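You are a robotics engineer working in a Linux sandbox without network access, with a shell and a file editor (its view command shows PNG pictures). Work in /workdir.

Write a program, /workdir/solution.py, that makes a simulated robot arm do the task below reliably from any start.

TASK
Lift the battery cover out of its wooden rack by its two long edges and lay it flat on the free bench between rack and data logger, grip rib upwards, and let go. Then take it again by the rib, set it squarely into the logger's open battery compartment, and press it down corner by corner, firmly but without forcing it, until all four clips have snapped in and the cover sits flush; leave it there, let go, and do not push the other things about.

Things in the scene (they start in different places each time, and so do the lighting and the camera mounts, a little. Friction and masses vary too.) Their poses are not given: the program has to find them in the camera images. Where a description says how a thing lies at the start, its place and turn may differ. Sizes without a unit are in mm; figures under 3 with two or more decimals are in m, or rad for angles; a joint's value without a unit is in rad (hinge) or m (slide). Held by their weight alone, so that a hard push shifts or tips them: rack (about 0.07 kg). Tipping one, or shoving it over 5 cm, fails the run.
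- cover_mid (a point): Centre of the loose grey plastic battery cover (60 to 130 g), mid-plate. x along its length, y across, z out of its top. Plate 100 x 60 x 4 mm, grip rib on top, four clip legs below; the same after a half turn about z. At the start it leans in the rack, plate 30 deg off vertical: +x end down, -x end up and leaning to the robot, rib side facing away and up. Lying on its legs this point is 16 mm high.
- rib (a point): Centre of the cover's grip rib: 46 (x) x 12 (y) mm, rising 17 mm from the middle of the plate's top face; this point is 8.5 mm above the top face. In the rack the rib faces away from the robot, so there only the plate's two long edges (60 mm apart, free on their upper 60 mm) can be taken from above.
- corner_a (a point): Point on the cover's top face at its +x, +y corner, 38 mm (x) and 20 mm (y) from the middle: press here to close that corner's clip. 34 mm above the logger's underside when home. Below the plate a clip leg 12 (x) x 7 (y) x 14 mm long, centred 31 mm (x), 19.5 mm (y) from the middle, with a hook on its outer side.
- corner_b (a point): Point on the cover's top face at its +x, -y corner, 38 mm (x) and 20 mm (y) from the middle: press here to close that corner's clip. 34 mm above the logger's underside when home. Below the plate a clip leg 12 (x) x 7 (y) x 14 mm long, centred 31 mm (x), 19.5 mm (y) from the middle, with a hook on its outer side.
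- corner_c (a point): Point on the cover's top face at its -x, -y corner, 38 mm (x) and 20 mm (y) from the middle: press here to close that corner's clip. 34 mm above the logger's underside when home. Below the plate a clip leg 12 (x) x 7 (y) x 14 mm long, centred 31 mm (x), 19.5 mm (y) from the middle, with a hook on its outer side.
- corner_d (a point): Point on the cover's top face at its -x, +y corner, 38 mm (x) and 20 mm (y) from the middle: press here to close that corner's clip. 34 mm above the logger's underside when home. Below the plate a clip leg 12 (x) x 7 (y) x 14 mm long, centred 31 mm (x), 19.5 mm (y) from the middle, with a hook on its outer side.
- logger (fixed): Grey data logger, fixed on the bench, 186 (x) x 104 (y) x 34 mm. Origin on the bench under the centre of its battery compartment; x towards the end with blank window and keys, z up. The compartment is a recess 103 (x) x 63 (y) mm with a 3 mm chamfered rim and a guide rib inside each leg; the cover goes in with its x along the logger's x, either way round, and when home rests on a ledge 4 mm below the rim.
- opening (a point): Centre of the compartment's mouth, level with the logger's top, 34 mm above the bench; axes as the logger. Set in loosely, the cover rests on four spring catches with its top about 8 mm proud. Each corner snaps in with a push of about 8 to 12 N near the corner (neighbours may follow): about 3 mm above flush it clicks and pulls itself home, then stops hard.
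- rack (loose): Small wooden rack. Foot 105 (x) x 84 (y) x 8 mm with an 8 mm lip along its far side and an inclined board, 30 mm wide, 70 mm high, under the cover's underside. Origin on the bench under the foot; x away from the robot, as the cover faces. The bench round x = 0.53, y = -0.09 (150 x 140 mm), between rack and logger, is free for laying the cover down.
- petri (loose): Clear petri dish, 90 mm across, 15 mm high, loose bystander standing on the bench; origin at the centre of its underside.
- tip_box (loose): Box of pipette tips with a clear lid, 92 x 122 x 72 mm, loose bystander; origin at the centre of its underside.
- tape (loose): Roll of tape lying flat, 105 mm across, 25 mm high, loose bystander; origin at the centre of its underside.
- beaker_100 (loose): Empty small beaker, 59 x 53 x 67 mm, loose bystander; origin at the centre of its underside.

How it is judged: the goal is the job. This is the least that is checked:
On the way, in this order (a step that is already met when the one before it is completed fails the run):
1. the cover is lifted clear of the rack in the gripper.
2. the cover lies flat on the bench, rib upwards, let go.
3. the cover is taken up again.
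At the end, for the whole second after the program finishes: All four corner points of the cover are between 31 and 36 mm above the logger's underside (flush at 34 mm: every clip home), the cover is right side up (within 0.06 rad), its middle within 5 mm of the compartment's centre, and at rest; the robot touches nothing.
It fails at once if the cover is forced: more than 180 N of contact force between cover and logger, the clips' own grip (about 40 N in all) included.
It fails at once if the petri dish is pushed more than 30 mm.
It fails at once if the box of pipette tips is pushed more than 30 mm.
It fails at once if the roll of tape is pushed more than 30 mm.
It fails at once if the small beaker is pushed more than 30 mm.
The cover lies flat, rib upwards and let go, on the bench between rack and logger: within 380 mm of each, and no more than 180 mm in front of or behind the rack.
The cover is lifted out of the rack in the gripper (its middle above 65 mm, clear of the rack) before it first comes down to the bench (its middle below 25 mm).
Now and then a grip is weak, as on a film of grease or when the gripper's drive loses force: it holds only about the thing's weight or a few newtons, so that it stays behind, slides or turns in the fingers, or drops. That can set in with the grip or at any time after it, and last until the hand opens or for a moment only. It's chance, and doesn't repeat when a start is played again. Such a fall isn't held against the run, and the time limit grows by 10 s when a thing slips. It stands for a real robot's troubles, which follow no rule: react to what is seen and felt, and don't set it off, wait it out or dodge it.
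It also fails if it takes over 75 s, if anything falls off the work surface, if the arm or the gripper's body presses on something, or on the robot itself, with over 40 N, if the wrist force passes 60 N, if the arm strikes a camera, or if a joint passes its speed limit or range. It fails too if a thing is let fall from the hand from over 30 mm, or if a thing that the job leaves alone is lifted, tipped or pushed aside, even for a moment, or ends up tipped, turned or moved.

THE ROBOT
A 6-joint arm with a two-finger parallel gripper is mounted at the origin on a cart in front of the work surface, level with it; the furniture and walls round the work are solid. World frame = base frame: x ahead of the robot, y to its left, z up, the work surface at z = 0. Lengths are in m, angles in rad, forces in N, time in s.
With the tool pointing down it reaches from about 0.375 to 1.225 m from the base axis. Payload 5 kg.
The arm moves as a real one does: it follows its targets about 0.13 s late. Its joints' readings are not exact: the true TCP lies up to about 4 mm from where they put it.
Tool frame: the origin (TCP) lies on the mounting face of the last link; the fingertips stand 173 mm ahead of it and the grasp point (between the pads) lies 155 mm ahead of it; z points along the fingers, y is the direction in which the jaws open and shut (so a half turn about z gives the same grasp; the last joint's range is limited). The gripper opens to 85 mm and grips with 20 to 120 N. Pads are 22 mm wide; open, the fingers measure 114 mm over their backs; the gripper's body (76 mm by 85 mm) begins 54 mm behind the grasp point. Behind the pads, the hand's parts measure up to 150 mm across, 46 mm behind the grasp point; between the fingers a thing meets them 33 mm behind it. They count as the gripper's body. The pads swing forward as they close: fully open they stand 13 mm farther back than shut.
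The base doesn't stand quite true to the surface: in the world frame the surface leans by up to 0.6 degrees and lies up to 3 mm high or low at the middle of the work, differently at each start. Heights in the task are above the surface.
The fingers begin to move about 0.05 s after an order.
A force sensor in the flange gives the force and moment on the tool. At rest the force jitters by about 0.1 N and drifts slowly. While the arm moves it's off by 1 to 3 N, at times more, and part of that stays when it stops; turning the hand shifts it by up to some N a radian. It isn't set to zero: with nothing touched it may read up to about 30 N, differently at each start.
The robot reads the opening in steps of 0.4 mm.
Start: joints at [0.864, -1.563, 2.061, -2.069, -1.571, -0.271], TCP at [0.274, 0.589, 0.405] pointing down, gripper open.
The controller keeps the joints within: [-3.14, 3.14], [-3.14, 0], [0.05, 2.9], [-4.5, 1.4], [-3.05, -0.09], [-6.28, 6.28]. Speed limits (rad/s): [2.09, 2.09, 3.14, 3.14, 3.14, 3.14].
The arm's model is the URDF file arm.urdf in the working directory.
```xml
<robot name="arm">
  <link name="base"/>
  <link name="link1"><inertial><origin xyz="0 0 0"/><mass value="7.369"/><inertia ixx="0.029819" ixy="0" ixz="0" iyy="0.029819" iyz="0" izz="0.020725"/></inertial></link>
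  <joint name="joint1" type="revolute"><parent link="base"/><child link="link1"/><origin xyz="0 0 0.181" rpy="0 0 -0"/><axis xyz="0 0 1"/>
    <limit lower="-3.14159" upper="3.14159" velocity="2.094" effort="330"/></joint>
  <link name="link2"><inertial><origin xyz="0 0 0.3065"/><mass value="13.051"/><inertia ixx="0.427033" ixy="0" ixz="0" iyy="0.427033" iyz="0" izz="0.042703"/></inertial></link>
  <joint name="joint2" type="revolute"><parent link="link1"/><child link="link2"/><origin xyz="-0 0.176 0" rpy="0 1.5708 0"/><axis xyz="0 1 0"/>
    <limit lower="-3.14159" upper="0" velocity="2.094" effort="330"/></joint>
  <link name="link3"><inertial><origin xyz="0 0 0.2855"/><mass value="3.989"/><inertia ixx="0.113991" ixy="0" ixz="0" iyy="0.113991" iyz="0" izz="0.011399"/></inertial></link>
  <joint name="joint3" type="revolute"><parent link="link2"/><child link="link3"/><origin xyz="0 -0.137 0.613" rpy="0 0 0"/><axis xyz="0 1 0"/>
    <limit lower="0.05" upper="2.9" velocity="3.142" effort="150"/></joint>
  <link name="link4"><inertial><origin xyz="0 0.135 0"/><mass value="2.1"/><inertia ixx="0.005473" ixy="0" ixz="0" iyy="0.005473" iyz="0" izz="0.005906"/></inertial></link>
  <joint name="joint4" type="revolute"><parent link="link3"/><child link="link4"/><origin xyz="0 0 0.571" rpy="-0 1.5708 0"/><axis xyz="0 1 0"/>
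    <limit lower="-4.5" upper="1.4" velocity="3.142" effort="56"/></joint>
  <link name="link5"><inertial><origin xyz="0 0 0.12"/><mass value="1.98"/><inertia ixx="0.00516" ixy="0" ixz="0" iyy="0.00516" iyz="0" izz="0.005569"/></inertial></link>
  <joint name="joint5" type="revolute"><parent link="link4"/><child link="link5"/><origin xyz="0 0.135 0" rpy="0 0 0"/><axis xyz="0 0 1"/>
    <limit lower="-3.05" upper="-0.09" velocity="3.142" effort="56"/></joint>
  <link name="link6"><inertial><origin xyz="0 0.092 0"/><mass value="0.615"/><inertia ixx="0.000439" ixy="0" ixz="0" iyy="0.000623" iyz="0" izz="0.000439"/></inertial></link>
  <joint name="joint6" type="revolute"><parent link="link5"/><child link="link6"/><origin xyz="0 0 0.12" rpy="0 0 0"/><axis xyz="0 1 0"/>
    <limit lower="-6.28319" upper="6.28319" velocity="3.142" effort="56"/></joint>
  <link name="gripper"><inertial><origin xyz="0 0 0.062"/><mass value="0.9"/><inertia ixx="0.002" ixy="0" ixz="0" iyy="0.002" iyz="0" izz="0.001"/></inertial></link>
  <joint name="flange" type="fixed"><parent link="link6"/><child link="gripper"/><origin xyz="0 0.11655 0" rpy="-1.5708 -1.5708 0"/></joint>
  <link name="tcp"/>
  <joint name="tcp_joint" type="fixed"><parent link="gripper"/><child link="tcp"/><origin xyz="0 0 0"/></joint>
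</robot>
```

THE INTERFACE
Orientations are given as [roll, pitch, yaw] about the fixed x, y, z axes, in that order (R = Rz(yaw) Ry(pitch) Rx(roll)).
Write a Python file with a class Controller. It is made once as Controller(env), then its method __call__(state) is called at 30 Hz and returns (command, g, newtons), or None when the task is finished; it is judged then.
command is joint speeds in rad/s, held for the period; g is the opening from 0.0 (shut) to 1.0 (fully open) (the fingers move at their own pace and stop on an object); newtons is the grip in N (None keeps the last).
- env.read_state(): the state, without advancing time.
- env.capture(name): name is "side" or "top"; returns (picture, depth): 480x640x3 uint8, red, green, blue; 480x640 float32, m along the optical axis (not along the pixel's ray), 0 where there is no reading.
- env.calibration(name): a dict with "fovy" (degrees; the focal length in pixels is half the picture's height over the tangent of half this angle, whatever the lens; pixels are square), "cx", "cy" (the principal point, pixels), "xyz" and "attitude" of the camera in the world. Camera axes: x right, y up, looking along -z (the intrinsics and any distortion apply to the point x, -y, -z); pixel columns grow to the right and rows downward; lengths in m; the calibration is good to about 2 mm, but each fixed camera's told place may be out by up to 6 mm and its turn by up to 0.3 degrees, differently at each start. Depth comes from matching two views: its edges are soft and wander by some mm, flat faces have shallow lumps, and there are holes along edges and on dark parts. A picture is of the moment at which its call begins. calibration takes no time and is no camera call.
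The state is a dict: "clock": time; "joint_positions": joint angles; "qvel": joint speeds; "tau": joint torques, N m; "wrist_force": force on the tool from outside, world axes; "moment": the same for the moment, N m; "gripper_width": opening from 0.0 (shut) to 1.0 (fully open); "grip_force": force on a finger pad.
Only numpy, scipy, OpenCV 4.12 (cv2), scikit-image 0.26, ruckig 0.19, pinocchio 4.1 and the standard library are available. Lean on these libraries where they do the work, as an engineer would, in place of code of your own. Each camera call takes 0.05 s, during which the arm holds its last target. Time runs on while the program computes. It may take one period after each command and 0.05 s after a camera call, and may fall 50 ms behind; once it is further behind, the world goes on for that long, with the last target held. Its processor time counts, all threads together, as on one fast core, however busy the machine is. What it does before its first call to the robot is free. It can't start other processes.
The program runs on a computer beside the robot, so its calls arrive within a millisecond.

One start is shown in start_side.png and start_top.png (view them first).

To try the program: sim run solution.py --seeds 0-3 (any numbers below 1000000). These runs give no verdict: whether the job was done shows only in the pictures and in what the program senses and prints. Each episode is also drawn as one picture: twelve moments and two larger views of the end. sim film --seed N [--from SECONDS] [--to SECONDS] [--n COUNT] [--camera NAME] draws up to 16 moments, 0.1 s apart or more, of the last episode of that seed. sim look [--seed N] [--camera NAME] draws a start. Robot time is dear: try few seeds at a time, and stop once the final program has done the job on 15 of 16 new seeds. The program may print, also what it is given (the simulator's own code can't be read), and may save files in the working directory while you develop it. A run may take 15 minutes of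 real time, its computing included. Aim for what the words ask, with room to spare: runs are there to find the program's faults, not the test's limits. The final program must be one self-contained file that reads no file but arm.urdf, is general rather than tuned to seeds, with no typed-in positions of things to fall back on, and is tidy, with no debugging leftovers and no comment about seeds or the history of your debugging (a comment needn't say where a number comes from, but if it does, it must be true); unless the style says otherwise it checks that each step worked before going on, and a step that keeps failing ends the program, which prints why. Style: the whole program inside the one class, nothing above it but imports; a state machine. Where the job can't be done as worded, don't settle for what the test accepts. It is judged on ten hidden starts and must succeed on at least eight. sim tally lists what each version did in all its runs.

View /workdir/start_side.png

View /workdir/start_top.png

```bash
cd /workdir; ls -la; sim --help; nproc; python3 -c "import sys; print(sys.version)"; python3 -c "import matplotlib"
```

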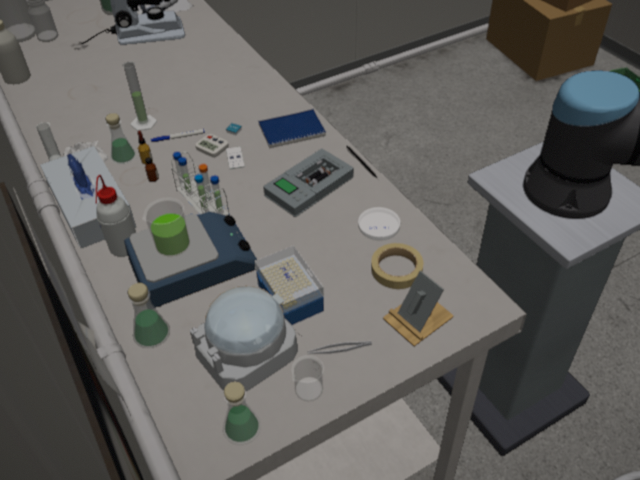

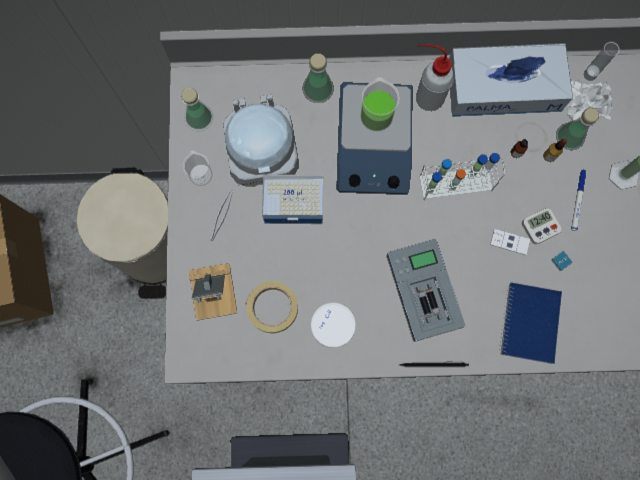

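```text
total 740
drwxr-xr-x  3 agent agent   4096 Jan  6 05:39 .
drwxr-xr-x 23 root  root    4096 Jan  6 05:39 ..
-rw-r--r--  1 agent agent   2856 Jan  1  1970 arm.urdf
drwxr-xr-x  2 agent agent   4096 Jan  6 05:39 pics
-rw-r--r--  1 agent agent 363504 Jan  1  1970 start_side.png
-rw-r--r--  1 agent agent 376214 Jan  1  1970 start_top.png
usage: sim [-h] {run,look,film,tally} ...

positional arguments:
  {run,look,film,tally}

options:
  -h, --help            show this help message and exit
4
3.13.15 (main, Aug  5 2026, 12:25:43) [GCC 15.3.0]
Traceback (most recent call last):
  File "<string>", line 1, in <module>
    import matplotlib
ModuleNotFoundError: No module named 'matplotlib'
```

```bash
cd /workdir; for c in run look film tally; do sim $c --help; done; ls pics; cat arm.urdf | head -5
```

```bash
cd /workdir; mkdir -p data; cat > grab.py <<'E'
import numpy as np, pickle, time, os
class Controller:
    def __init__(s, env):
        s.env=env
    def __call__(s, st):
        d={'state':st}
        for n in ('top','side'):
            d[n]=[s.env.capture(n) for _ in range(4)]
            d[n+'_cal']=s.env.calibration(n)
            print(d[n+'_cal'])
        print(st, s.env.read_state()['clock'])
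        pickle.dump(d,open('/workdir/data/g%d.pkl'%time.time_ns(),'wb'))
        return None
E
sim run grab.py --seeds 0-3; ls -la data pics
```

```text
usage: sim run [-h] [--seeds SEEDS] [--film] program

positional arguments:
  program

options:
  -h, --help     show this help message and exit
  --seeds SEEDS
  --film
usage: sim look [-h] [--seed SEED] [--camera CAMERA]

options:
  -h, --help       show this help message and exit
  --seed SEED
  --camera CAMERA
usage: sim film [-h] [--seed SEED] [--from START] [--to STOP] [--n N]
                [--camera CAMERA]

options:
  -h, --help       show this help message and exit
  --seed SEED
  --from START
  --to STOP
  --n N
  --camera CAMERA
usage: sim tally [-h] [program]

positional arguments:
  program

options:
  -h, --help  show this help message and exit
<robot name="arm">
  <link name="base"/>
  <link name="link1"><inertial><origin xyz="0 0 0"/><mass value="7.369"/><inertia ixx="0.029819" ixy="0" ixz="0" iyy="0.029819" iyz="0" izz="0.020725"/></inertial></link>
  <joint name="joint1" type="revolute"><parent link="base"/><child link="link1"/><origin xyz="0 0 0.181" rpy="0 0 -0"/><axis xyz="0 0 1"/>
    <limit lower="-3.14159" upper="3.14159" velocity="2.094" effort="330"/></joint>
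```

```text
seed 0: ran (1.7 s)
  peaks (forces smoothed over 0.04 s; joint_speed as a share of its limit): {'wrist_N': 0.05, 'joint_speed': 0.0}
  printed:
    {'fovy': 39.3135165837492, 'cx': 313.52359999446986, 'cy': 251.3260264263114, 'xyz': array([ 0.28998741, -0.09467718,  1.36574389]), 'attitude': array([ 0.21833266,  0.00444192, -1.57491878])}
    {'fovy': 39.535269062676726, 'cx': 323.6807088118338, 'cy': 230.90512994028145, 'xyz': array([0.99247392, 0.71807518, 1.00907859]), 'attitude': array([0.79605604, 0.00510736, 2.65451406])}
    {'clock': 0.0, 'joint_positions': array([ 0.86399374, -1.56330318,  2.06121168, -2.06879766, -1.57079962,
           -0.27101614]), 'qvel': array([ 5.86418420e-04, -3.48426724e-04, -5.83660301e-04, -1.54627989e-04,
           -7.39553156e-04,  8.37715339e-05]), 'tau': array([-2.97237803e-02, -4.25427541e+01, -4.12792939e+01, -4.10403728e+00,
           -5.45268038e-03,  1.46794339e-03]), 'wrist_force': array([ 2.93305123,  5.42245542, -9.06890586]), 'moment': array([ 0.12761001, -0.16726287, -0.05823805]), 'grip_force': 0.0, 'gripper_width': 1.0018149882903982} 0.4
seed 1: ran (1.7 s)
  peaks (forces smoothed over 0.04 s; joint_speed as a share of its limit): {'wrist_N': 0.02, 'joint_speed': 0.0}
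  printed:
    {'fovy': 39.3135165837492, 'cx': 313.52359999446986, 'cy': 251.3260264263114, 'xyz': array([ 0.30078395, -0.09702196,  1.36055147]), 'attitude': array([ 0.18589052, -0.00381723, -1.58973182])}
    {'fovy': 39.535269062676726, 'cx': 323.6807088118338, 'cy': 230.90512994028145, 'xyz': array([1.01835654, 0.72923197, 1.02076483]), 'attitude': array([ 7.96612721e-01, -8.27842043e-04,  2.64403791e+00])}
    {'clock': 0.0, 'joint_positions': array([ 0.86400129, -1.56329635,  2.0612013 , -2.06880519, -1.57079742,
           -0.27099637]), 'qvel': array([-2.00491104e-04,  4.04849337e-05, -9.11244806e-04,  3.75238302e-05,
            2.53615292e-04,  7.18584199e-04]), 'tau': array([-4.53326901e-01, -4.18088283e+01, -4.14999853e+01, -4.12392723e+00,
           -5.86954518e-03,  3.41289639e-03]), 'wrist_force': array([ 0.74813046, -5.32258367, -2.34267347]), 'moment': array([-0.05186285,  0.02532485, -0.06667039]), 'grip_force': 0.0, 'gripper_width': 1.0018149882903982} 0.4
seed 2: ran (1.7 s)
  peaks (forces smoothed over 0.04 s; joint_speed as a share of its limit): {'wrist_N': 0.03, 'joint_speed': 0.0}
  printed:
    {'fovy': 39.3135165837492, 'cx': 313.52359999446986, 'cy': 251.3260264263114, 'xyz': array([ 0.27335914, -0.11491259,  1.38618744]), 'attitude': array([ 0.21468942,  0.01502095, -1.59537811])}
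    {'fovy': 39.535269062676726, 'cx': 323.6807088118338, 'cy': 230.90512994028145, 'xyz': array([1.01316094, 0.71651985, 1.02608711]), 'attitude': array([0.77282869, 0.01389458, 2.63592223])}
    {'clock': 0.0, 'joint_positions': array([ 0.86401145, -1.5632962 ,  2.06120611, -2.06879837, -1.57080556,
           -0.27099035]), 'qvel': array([-0.00024573, -0.00033774, -0.00010873,  0.00078708, -0.00021347,
           -0.00045344]), 'tau': array([ 7.28326687e-02, -4.27233762e+01, -4.12270235e+01, -4.09954358e+00,
           -4.06868710e-03, -2.59219724e-03]), 'wrist_force': array([-0.22121766, -1.9022791 , -7.82346017]), 'moment': array([ 0.07678776,  0.10190827, -0.02626761]), 'grip_force': 0.0, 'gripper_width': 1.0018149882903982} 0.4
seed 3: ran (1.7 s)
  peaks (forces smoothed over 0.04 s; joint_speed as a share of its limit): {'wrist_N': 0.03, 'joint_speed': 0.0}
  printed:
    {'fovy': 39.3135165837492, 'cx': 313.52359999446986, 'cy': 251.3260264263114, 'xyz': array([ 0.27735342, -0.10968923,  1.37709641]), 'attitude': array([ 0.21099028,  0.00171283, -1.55208971])}
    {'fovy': 39.535269062676726, 'cx': 323.6807088118338, 'cy': 230.90512994028145, 'xyz': array([0.98180079, 0.7182288 , 1.02108547]), 'attitude': array([ 0.76545031, -0.00864792,  2.67908631])}
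    {'clock': 0.0, 'joint_positions': array([ 0.86400406, -1.56329746,  2.06119857, -2.06879922, -1.57078743,
           -0.27100012]), 'qvel': array([-3.28641754e-04,  3.28098563e-04,  7.47743008e-05,  2.77161315e-04,
           -2.02474810e-05, -6.23169804e-04]), 'tau': array([ 5.19098634e-01, -4.28950329e+01, -4.11754082e+01, -4.09030471e+00,
            1.59259251e-02, -5.44530880e-04]), 'wrist_force': array([2.60600595, 0.09594968, 0.45124584]), 'moment': array([ 0.00046491, -0.0350268 , -0.01376549]), 'grip_force': 0.0, 'gripper_width': 1.0018149882903982} 0.4
4 run
data:
total 67224
drwxr-xr-x 2 agent agent     4096 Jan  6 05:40 .
drwxr-xr-x 4 agent agent     4096 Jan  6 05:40 ..
-rw-r--r-- 1 agent agent 17204996 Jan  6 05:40 g1799214011722264916.pkl
-rw-r--r-- 1 agent agent 17204996 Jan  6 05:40 g1799214012005769148.pkl
-rw-r--r-- 1 agent agent 17204996 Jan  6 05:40 g1799214012055047434.pkl
-rw-r--r-- 1 agent agent 17204996 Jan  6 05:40 g1799214012057175405.pkl

pics:
total 8
drwxr-xr-x 2 agent agent 4096 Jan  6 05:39 .
drwxr-xr-x 4 agent agent 4096 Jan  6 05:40 ..
```

```bash
cd /workdir; cat > lib.py <<'E'
import numpy as np, pickle, glob, cv2
from scipy.spatial.transform import Rotation as Rot
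def load(): return [pickle.load(open(f,'rb')) for f in sorted(glob.glob('data/g*.pkl'))]
def cam(c):
    f=240/np.tan(np.radians(c['fovy'])/2)
    R=Rot.from_euler('xyz',c['attitude']).as_matrix()@np.diag([1,-1,-1])
    return f,c['cx'],c['cy'],R,np.array(c['xyz'])
def cloud(dep,c):
    f,cx,cy,R,t=cam(c)
    v,u=np.mgrid[:480,:640]
    P=np.stack([(u-cx)/f*dep,(v-cy)/f*dep,dep],-1)
    return P@R.T+t
def proj(P,c):
    f,cx,cy,R,t=cam(c)
    p=(np.asarray(P)-t)@R
    return np.stack([p[...,0]/p[...,2]*f+cx,p[...,1]/p[...,2]*f+cy],-1)
E
cat > v1.py <<'E'
from lib import *
D=load()
for n in ('top','side'):
    rows=[]
    for d in D:
        im,dep=d[n][0]
        z=cloud(dep,d[n+'_cal'])[...,2]
        c=cv2.applyColorMap(np.clip((z+.01)/.06*255,0,255).astype(np.uint8),cv2.COLORMAP_TURBO); c[dep==0]=0
        rows.append(np.hstack([im[...,::-1],c]))
        ds=np.array([x[1] for x in d[n]]); ok=(ds>0).all(0)
        print(n,np.median(ds.std(0)[ok]), np.array([x[0] for x in d[n]]).std(0).mean(), d[n+'_cal']['xyz'])
    cv2.imwrite(f'v_{n}.png',np.vstack(rows))
E
python3 v1.py
```

View /workdir/v_top.png

View /workdir/v_side.png

```text
top 0.0035865656 0.45097488908163574 [ 0.27735342 -0.10968923  1.37709641]
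top 0.003506687 0.45051076412291513 [ 0.30078395 -0.09702196  1.36055147]
top 0.0036403234 0.4509668460672689 [ 0.27335914 -0.11491259  1.38618744]
top 0.0035628583 0.4474716699015741 [ 0.28998741 -0.09467718  1.36574389]
side 0.0040742215 0.4614132604448638 [0.98180079 0.7182288  1.02108547]
side 0.004766356 0.44982970055646393 [1.01835654 0.72923197 1.02076483]
side 0.005452061 0.4149413587483903 [1.01316094 0.71651985 1.02608711]
side 0.004124691 0.43667092349254444 [0.99247392 0.71807518 1.00907859]
```

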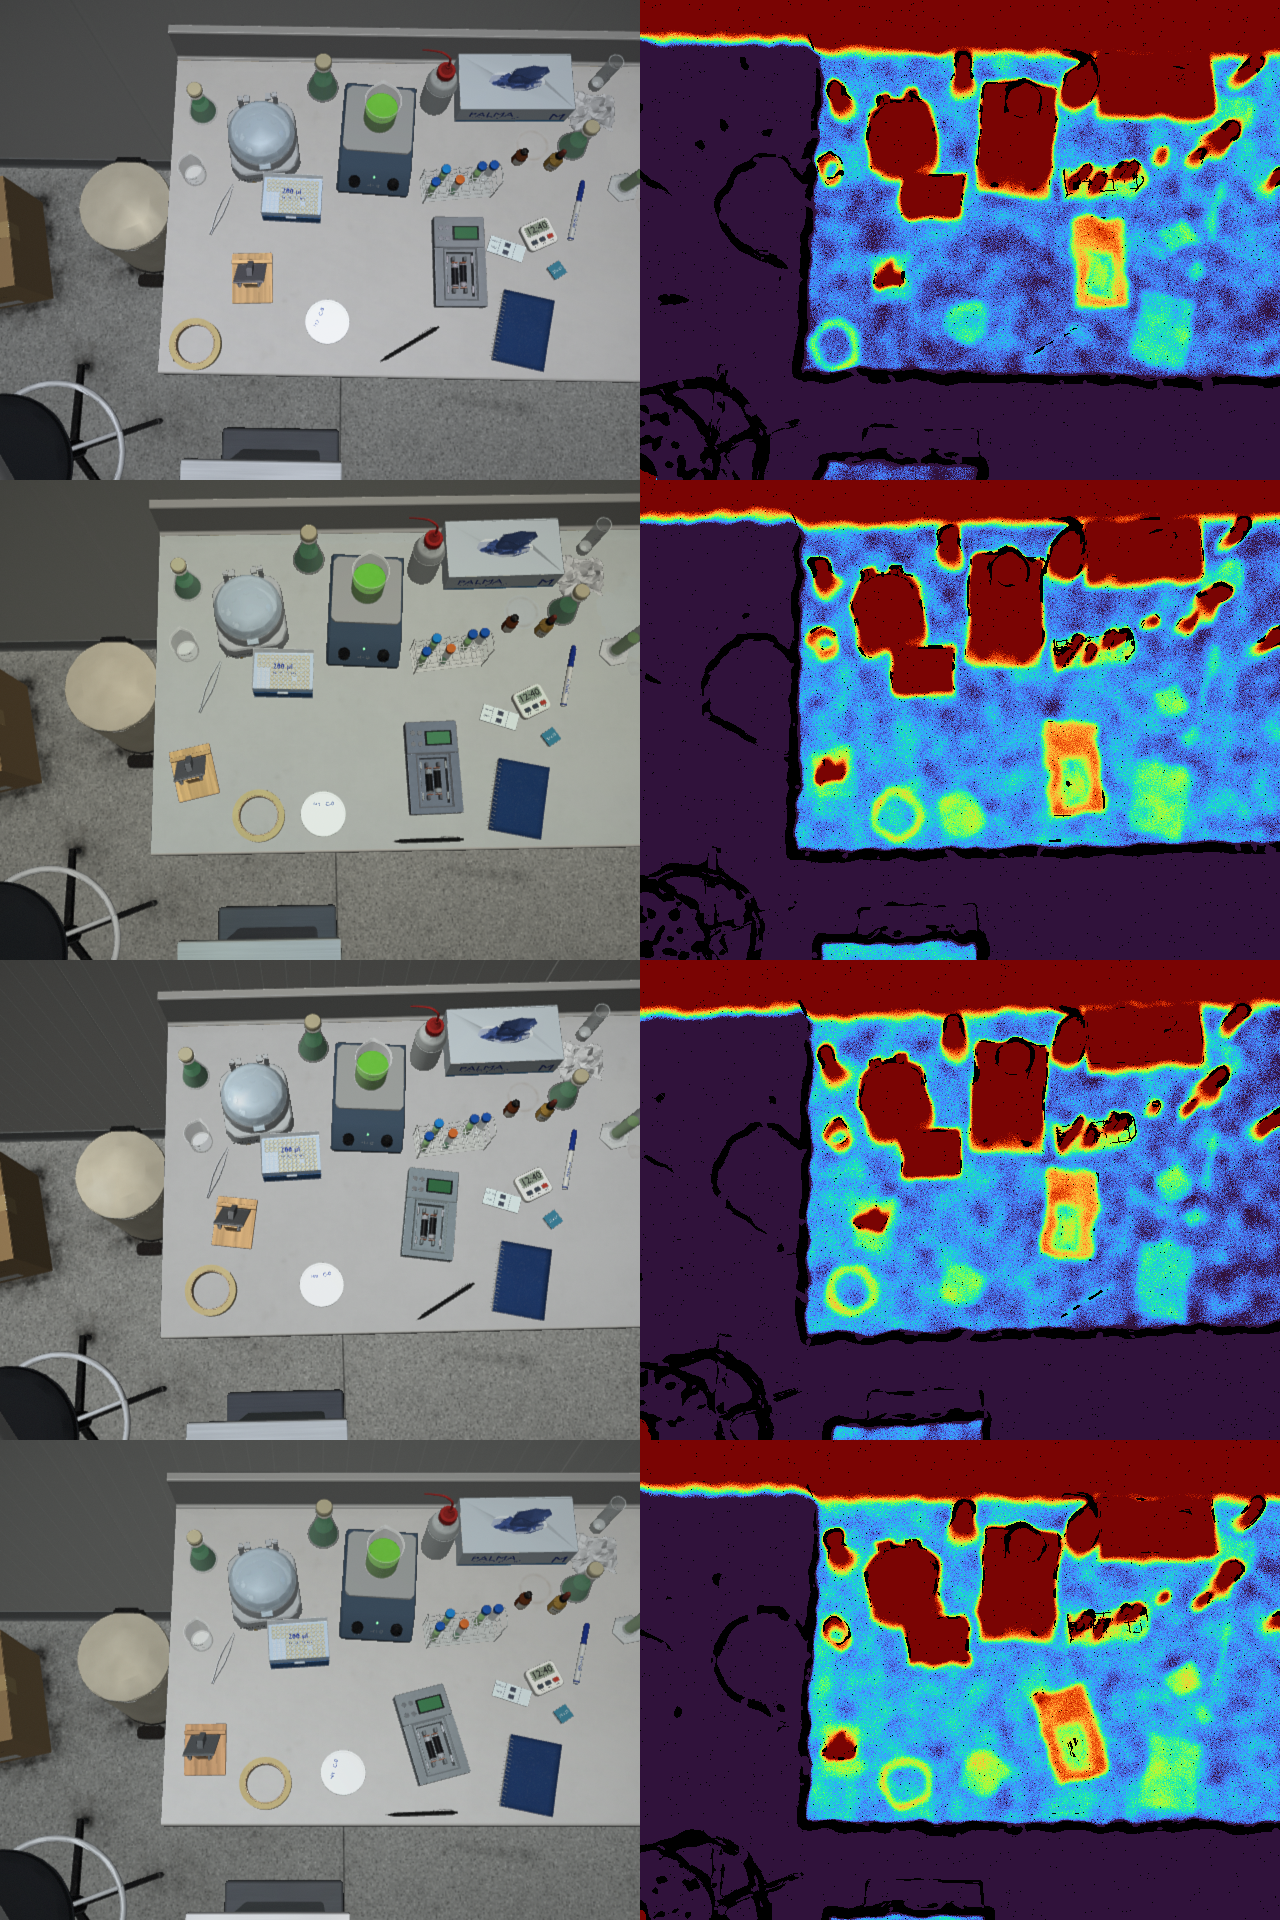

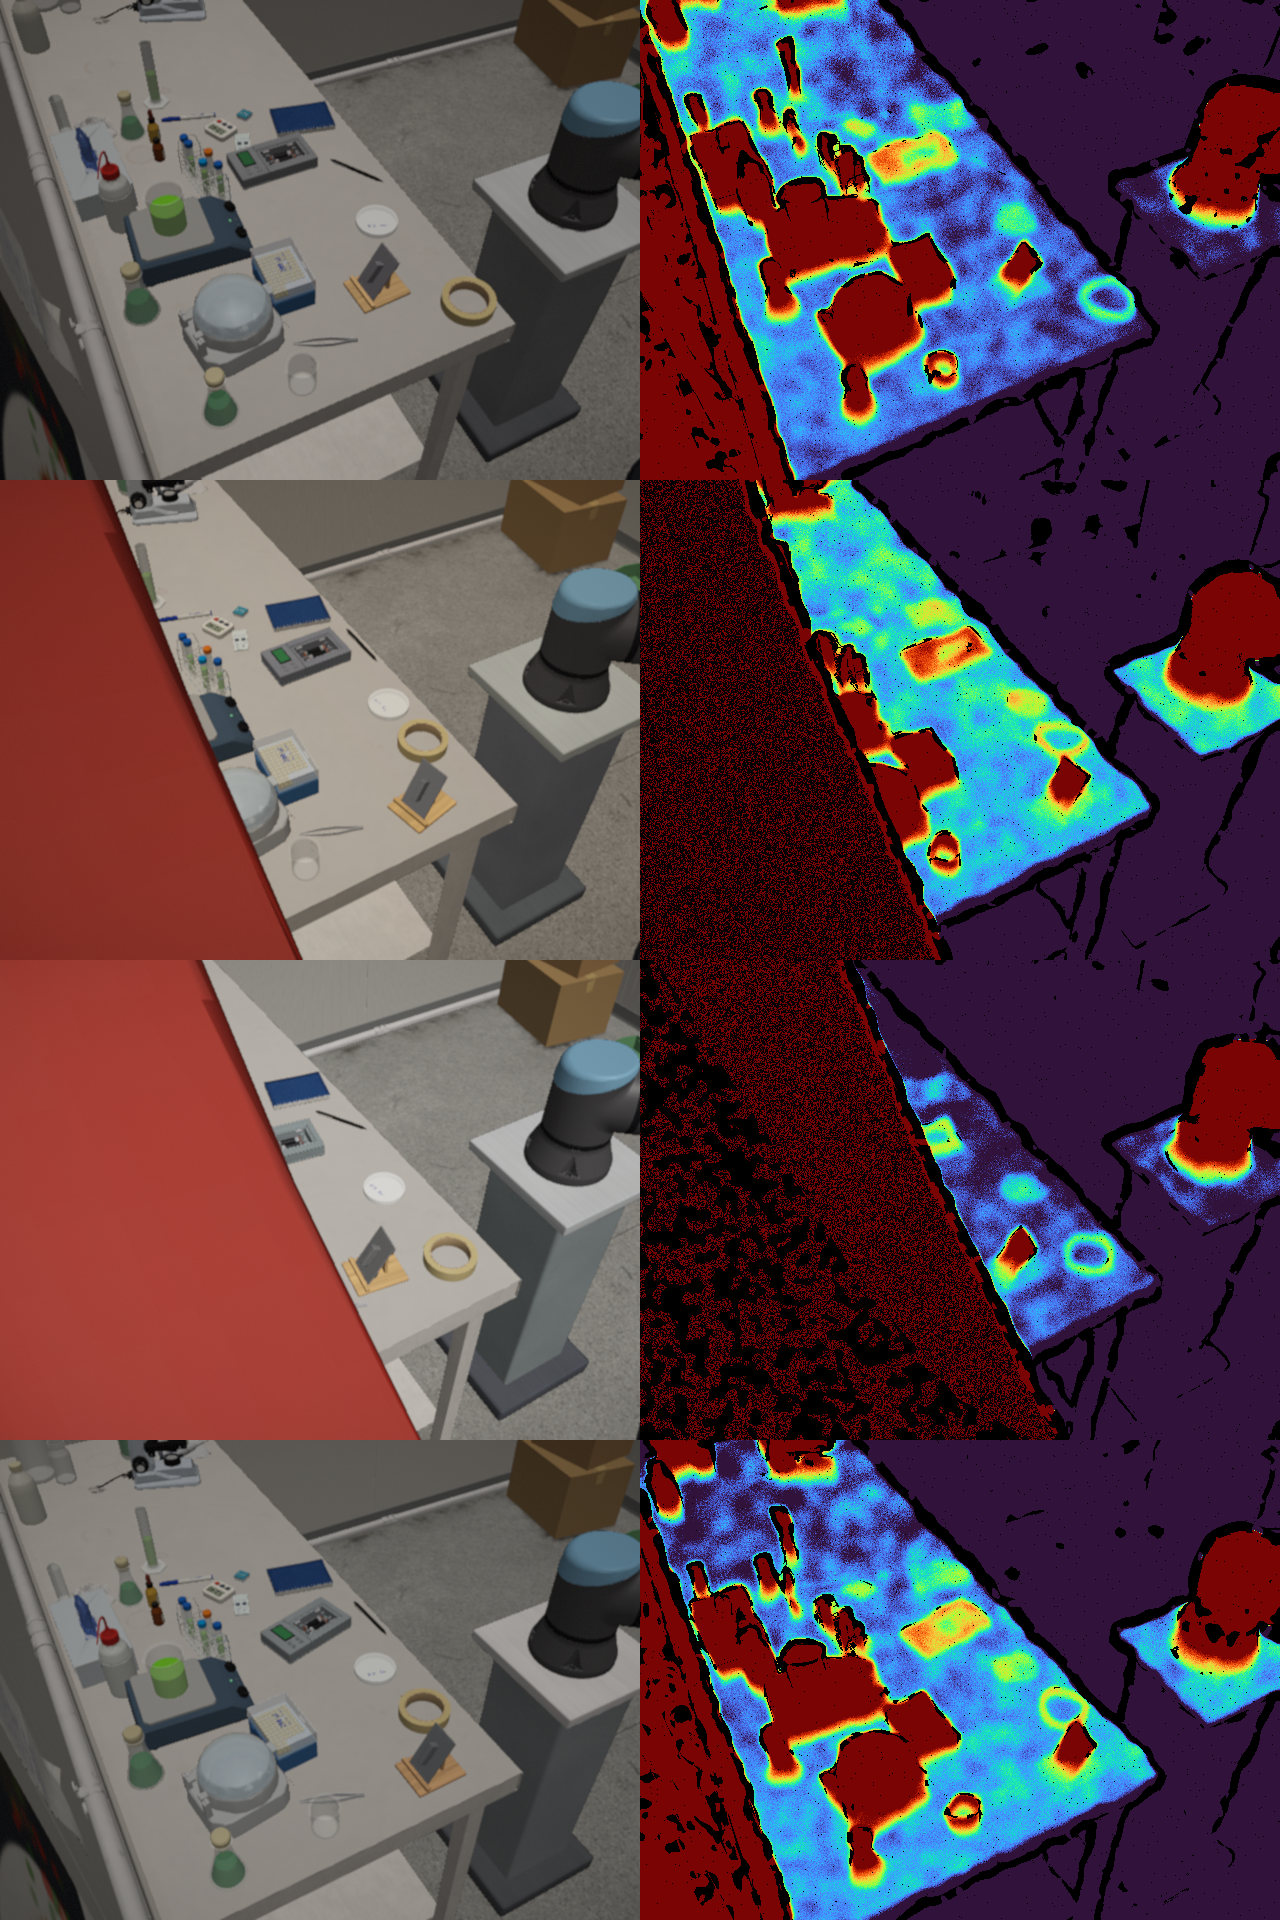

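```bash
cd /workdir; cat > v2.py <<'E'
from lib import *
D=load()
rk=[(252,277),(195,292),(235,262),(205,310)]
lg=[(460,262),(433,288),(430,255),(430,295)]
rows=[]
for d,a,b in zip(D,rk,lg):
    im=np.mean([x[0] for x in d['top']],0).astype(np.uint8)[...,::-1]
    r=[]
    for (u,v),h in ((a,36),(b,56)):
        r.append(cv2.resize(im[v-h:v+h,u-h:u+h],(640,640),interpolation=cv2.INTER_CUBIC))
        P=cloud(d['top'][0][1],d['top_cal']); print(P[v,u])
    rows.append(np.hstack(r))
cv2.imwrite('v.png',np.vstack([np.hstack(rows[:1]),np.hstack(rows[1:2])]))
cv2.imwrite('v2.png',np.vstack(rows[2:]))
E
python3 v2.py
```

View /workdir/v.png

View /workdir/v2.png

```text
[0.50388175 0.01862487 0.06590845]
[ 0.55144069 -0.40420945  0.01775405]
[0.46582837 0.12146047 0.08379502]
[ 0.47432053 -0.34711675  0.01242379]
[0.53884427 0.05267244 0.0917301 ]
[ 0.55855062 -0.34405844  0.01341569]
[0.46143659 0.12009652 0.07440794]
[ 0.49752481 -0.32554764  0.01647718]
```

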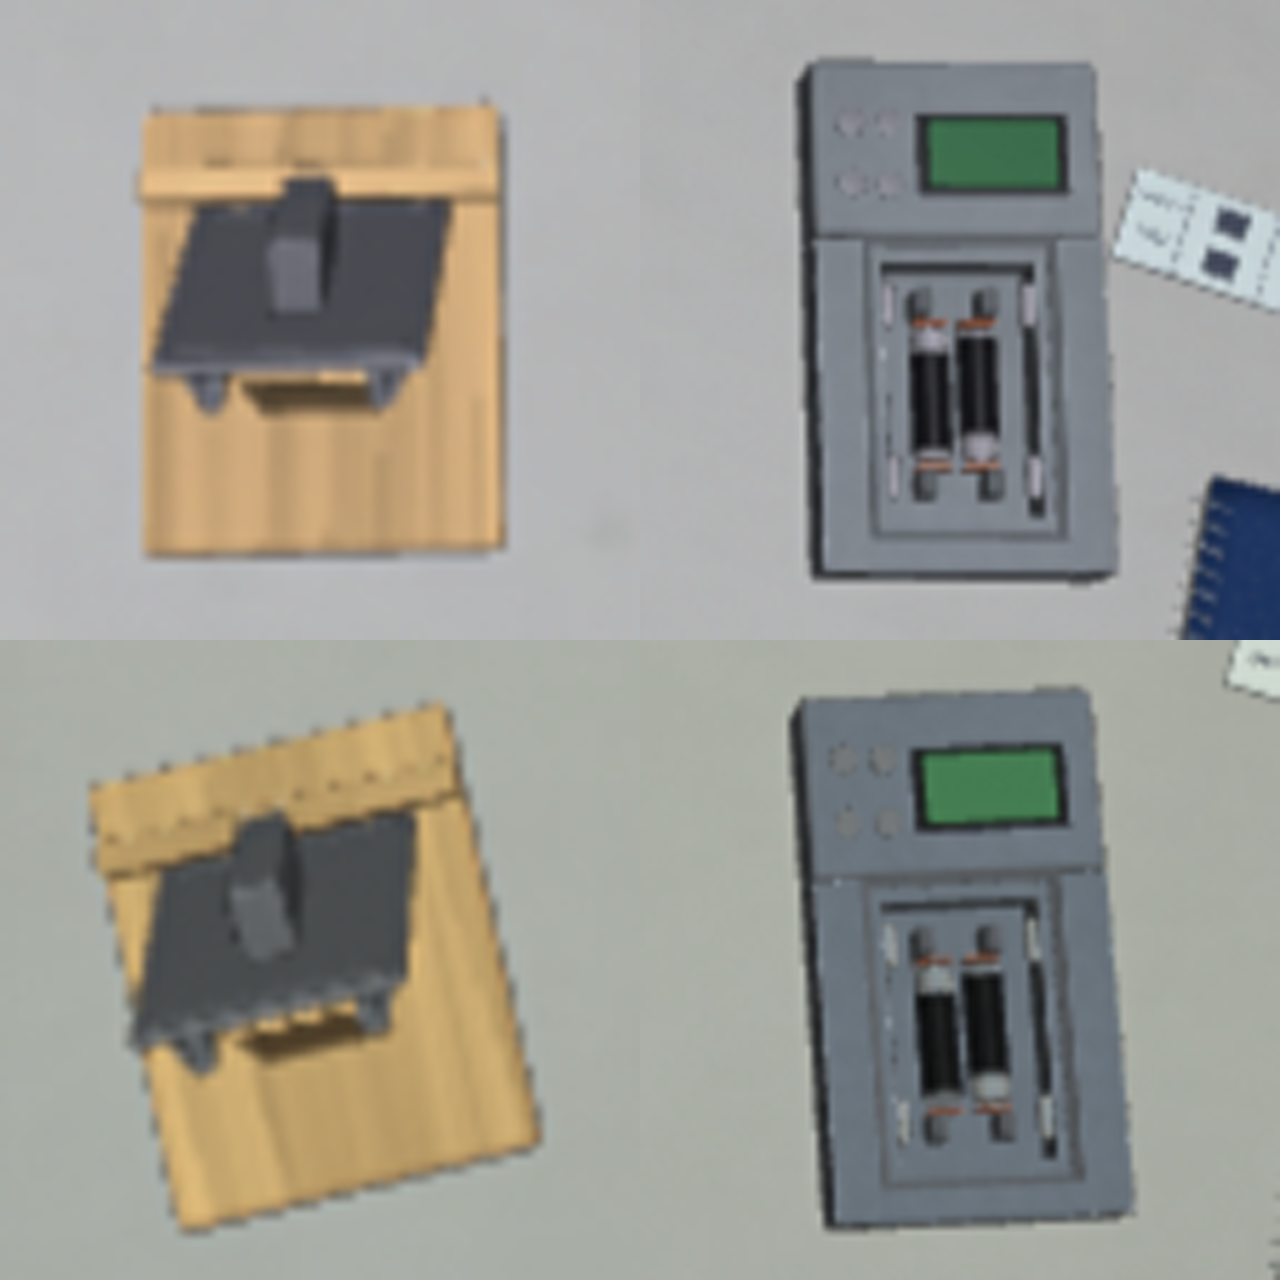

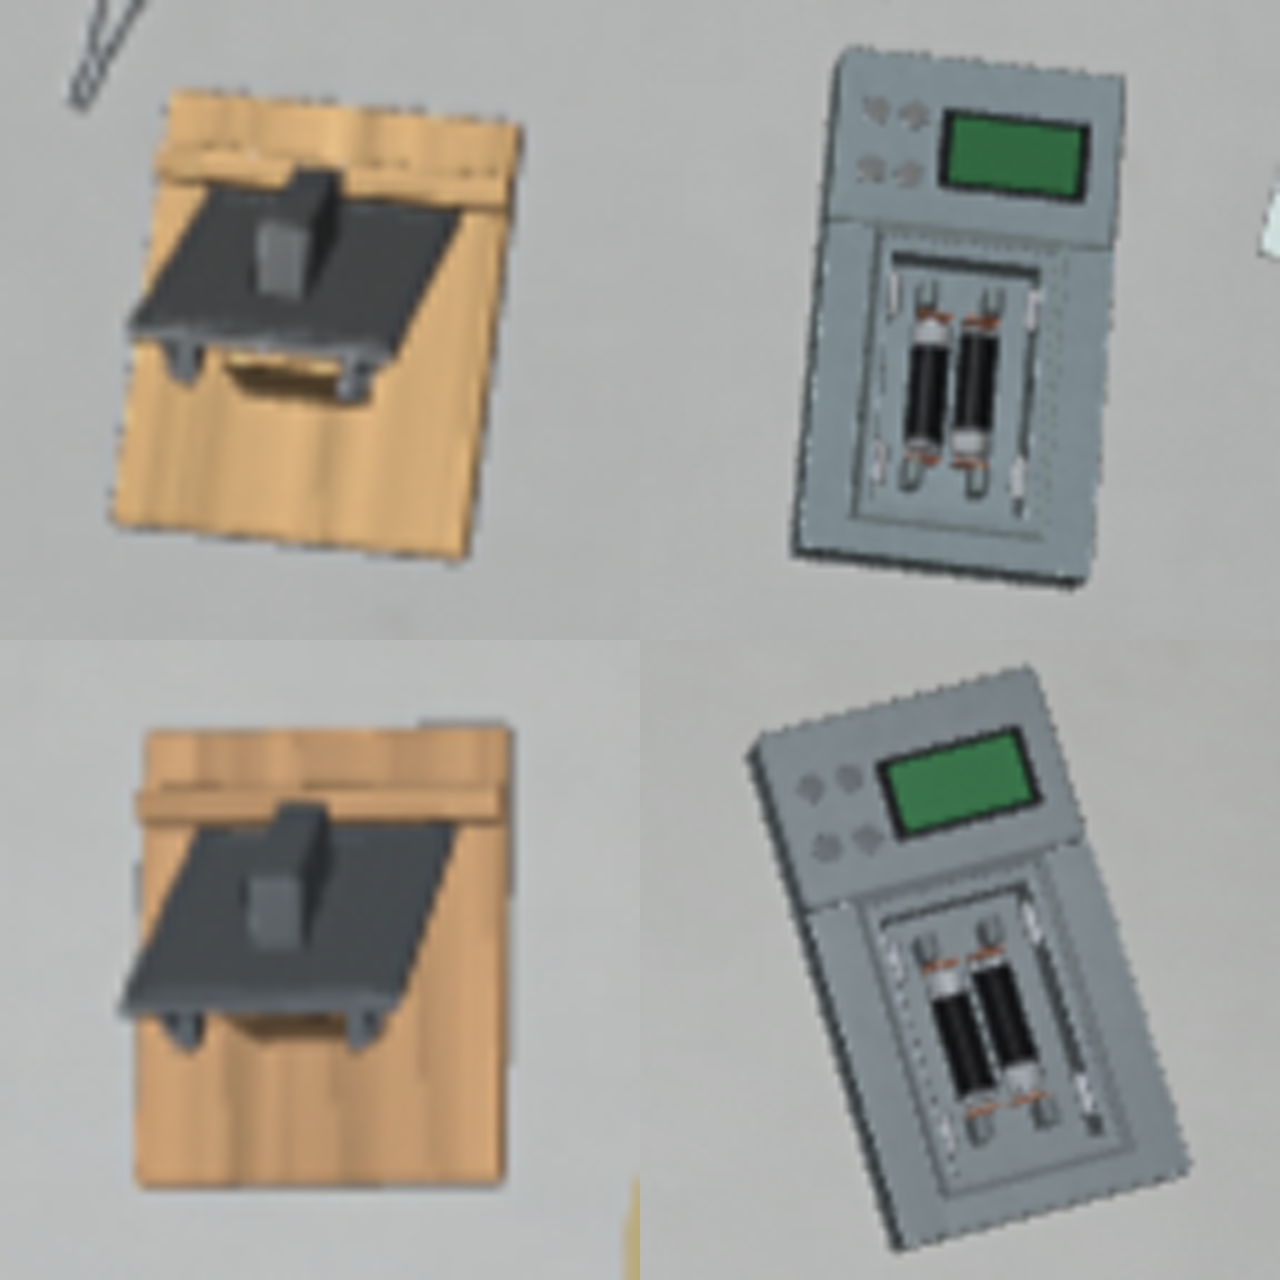

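```bash
cd /workdir; cat >> lib.py <<'E'
def plane(P):
    Q=P[::4,::4].reshape(-1,3)
    Q=Q[(abs(Q[:,2])<.02)&(Q[:,0]>.3)]
    A=np.c_[Q[:,:2]-[.53,-.09],np.ones(len(Q))]
    k=np.ones(len(Q),bool)
    for tol in (.01,.006,.005,.005,.005):
        c=np.linalg.lstsq(A[k],Q[k,2],rcond=None)[0]
        k=abs(A@c-Q[:,2])<tol
    return c
E
cat > v3.py <<'E'
from lib import *
from scipy.optimize import minimize
from scipy.ndimage import map_coordinates
D=load()
rows=[]
for d in D:
    c=d['top_cal']
    im=np.mean([x[0] for x in d['top']],0).astype(np.float32)
    dep=np.median([x[1] for x in d['top']],0)
    P=cloud(dep,c); pl=plane(P)
    pls=plane(cloud(np.median([x[1] for x in d['side']],0),d['side_cal']))
    print('plane',np.degrees(pl[:2]).round(2),(pl[2]*1e3).round(1),'side',np.degrees(pls[:2]).round(2),(pls[2]*1e3).round(1))
    zb=lambda x,y: pl[0]*(x-.53)+pl[1]*(y+.09)+pl[2]
    h=P[...,2]-zb(P[...,0],P[...,1])
    m=((im[...,1]>1.3*im[...,0])&(im[...,1]>1.25*im[...,2])&(abs(h-.034)<.012)).astype(np.uint8)
    n,lab,st,ce=cv2.connectedComponentsWithStats(m)
    i=[i for i in range(1,n) if st[i,4]>150 and P[int(ce[i,1]),int(ce[i,0]),0]<.72][0]
    print([(st[j,4],ce[j].round()) for j in range(1,n) if st[j,4]>30], 'win h',h[lab==i].mean())
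    w=P[lab==i].mean(0)
    vv,uu=np.nonzero(lab==i); 
    e=np.linalg.eigh(np.cov(P[lab==i][:,:2].T))[1][:,0]; e*=np.sign(e[0]); yaw=np.arctan2(e[1],e[0])
    g=cv2.GaussianBlur(im.mean(2),(0,0),.6)
    def W(p,L):
        R=np.array([[np.cos(p[2]),-np.sin(p[2])],[np.sin(p[2]),np.cos(p[2])]])
        xy=L[...,:2]@R.T+p[:2]
        return np.concatenate([xy,(zb(xy[...,0],xy[...,1])+L[...,2])[...,None]],-1)
    p=np.r_[w[:2],yaw]
    X,Y=np.meshgrid(np.arange(50,-170,-.25),np.arange(75,-85,-.25),indexing='ij')
    uv=proj(W(p,np.stack([X,Y,X*0+34],-1)/1e3),c).astype(np.float32)
    r=cv2.remap(im,uv[...,0],uv[...,1],cv2.INTER_CUBIC).clip(0,255).astype(np.uint8)[...,::-1].copy()
    for k in range(0,880,40): r[k,:8]=(0,0,255)
    for k in range(20,640,40): r[:8,k]=(0,0,255)
    rows.append(r)
    # static reference: cart top corner
cv2.imwrite('v.png',np.vstack([np.hstack(rows[:2]),np.hstack(rows[2:])]))
E
python3 v3.py
```

View /workdir/v.png

```text
plane [ 0.6  -0.07] -1.9 side [ 0.58 -0.15] -3.0
[(np.int32(265), array([465., 232.]))] win h 0.03859256076766181
plane [-0.5   0.12] 2.3 side [-0.34 -0.13] 6.4
[(np.int32(177), array([312.,  82.])), (np.int32(78), array([194., 106.])), (np.int32(194), array([563., 132.])), (np.int32(301), array([438., 257.]))] win h 0.03426386182539971
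plane [0.16 0.44] 1.4 side [0.62 0.6 ] -5.9
[(np.int32(276), array([439., 226.]))] win h 0.03499646781280931
plane [-0.05  0.27] 4.4 side [-0.27  0.47] 2.9
[(np.int32(298), array([429., 263.]))] win h 0.03420931622127495
```

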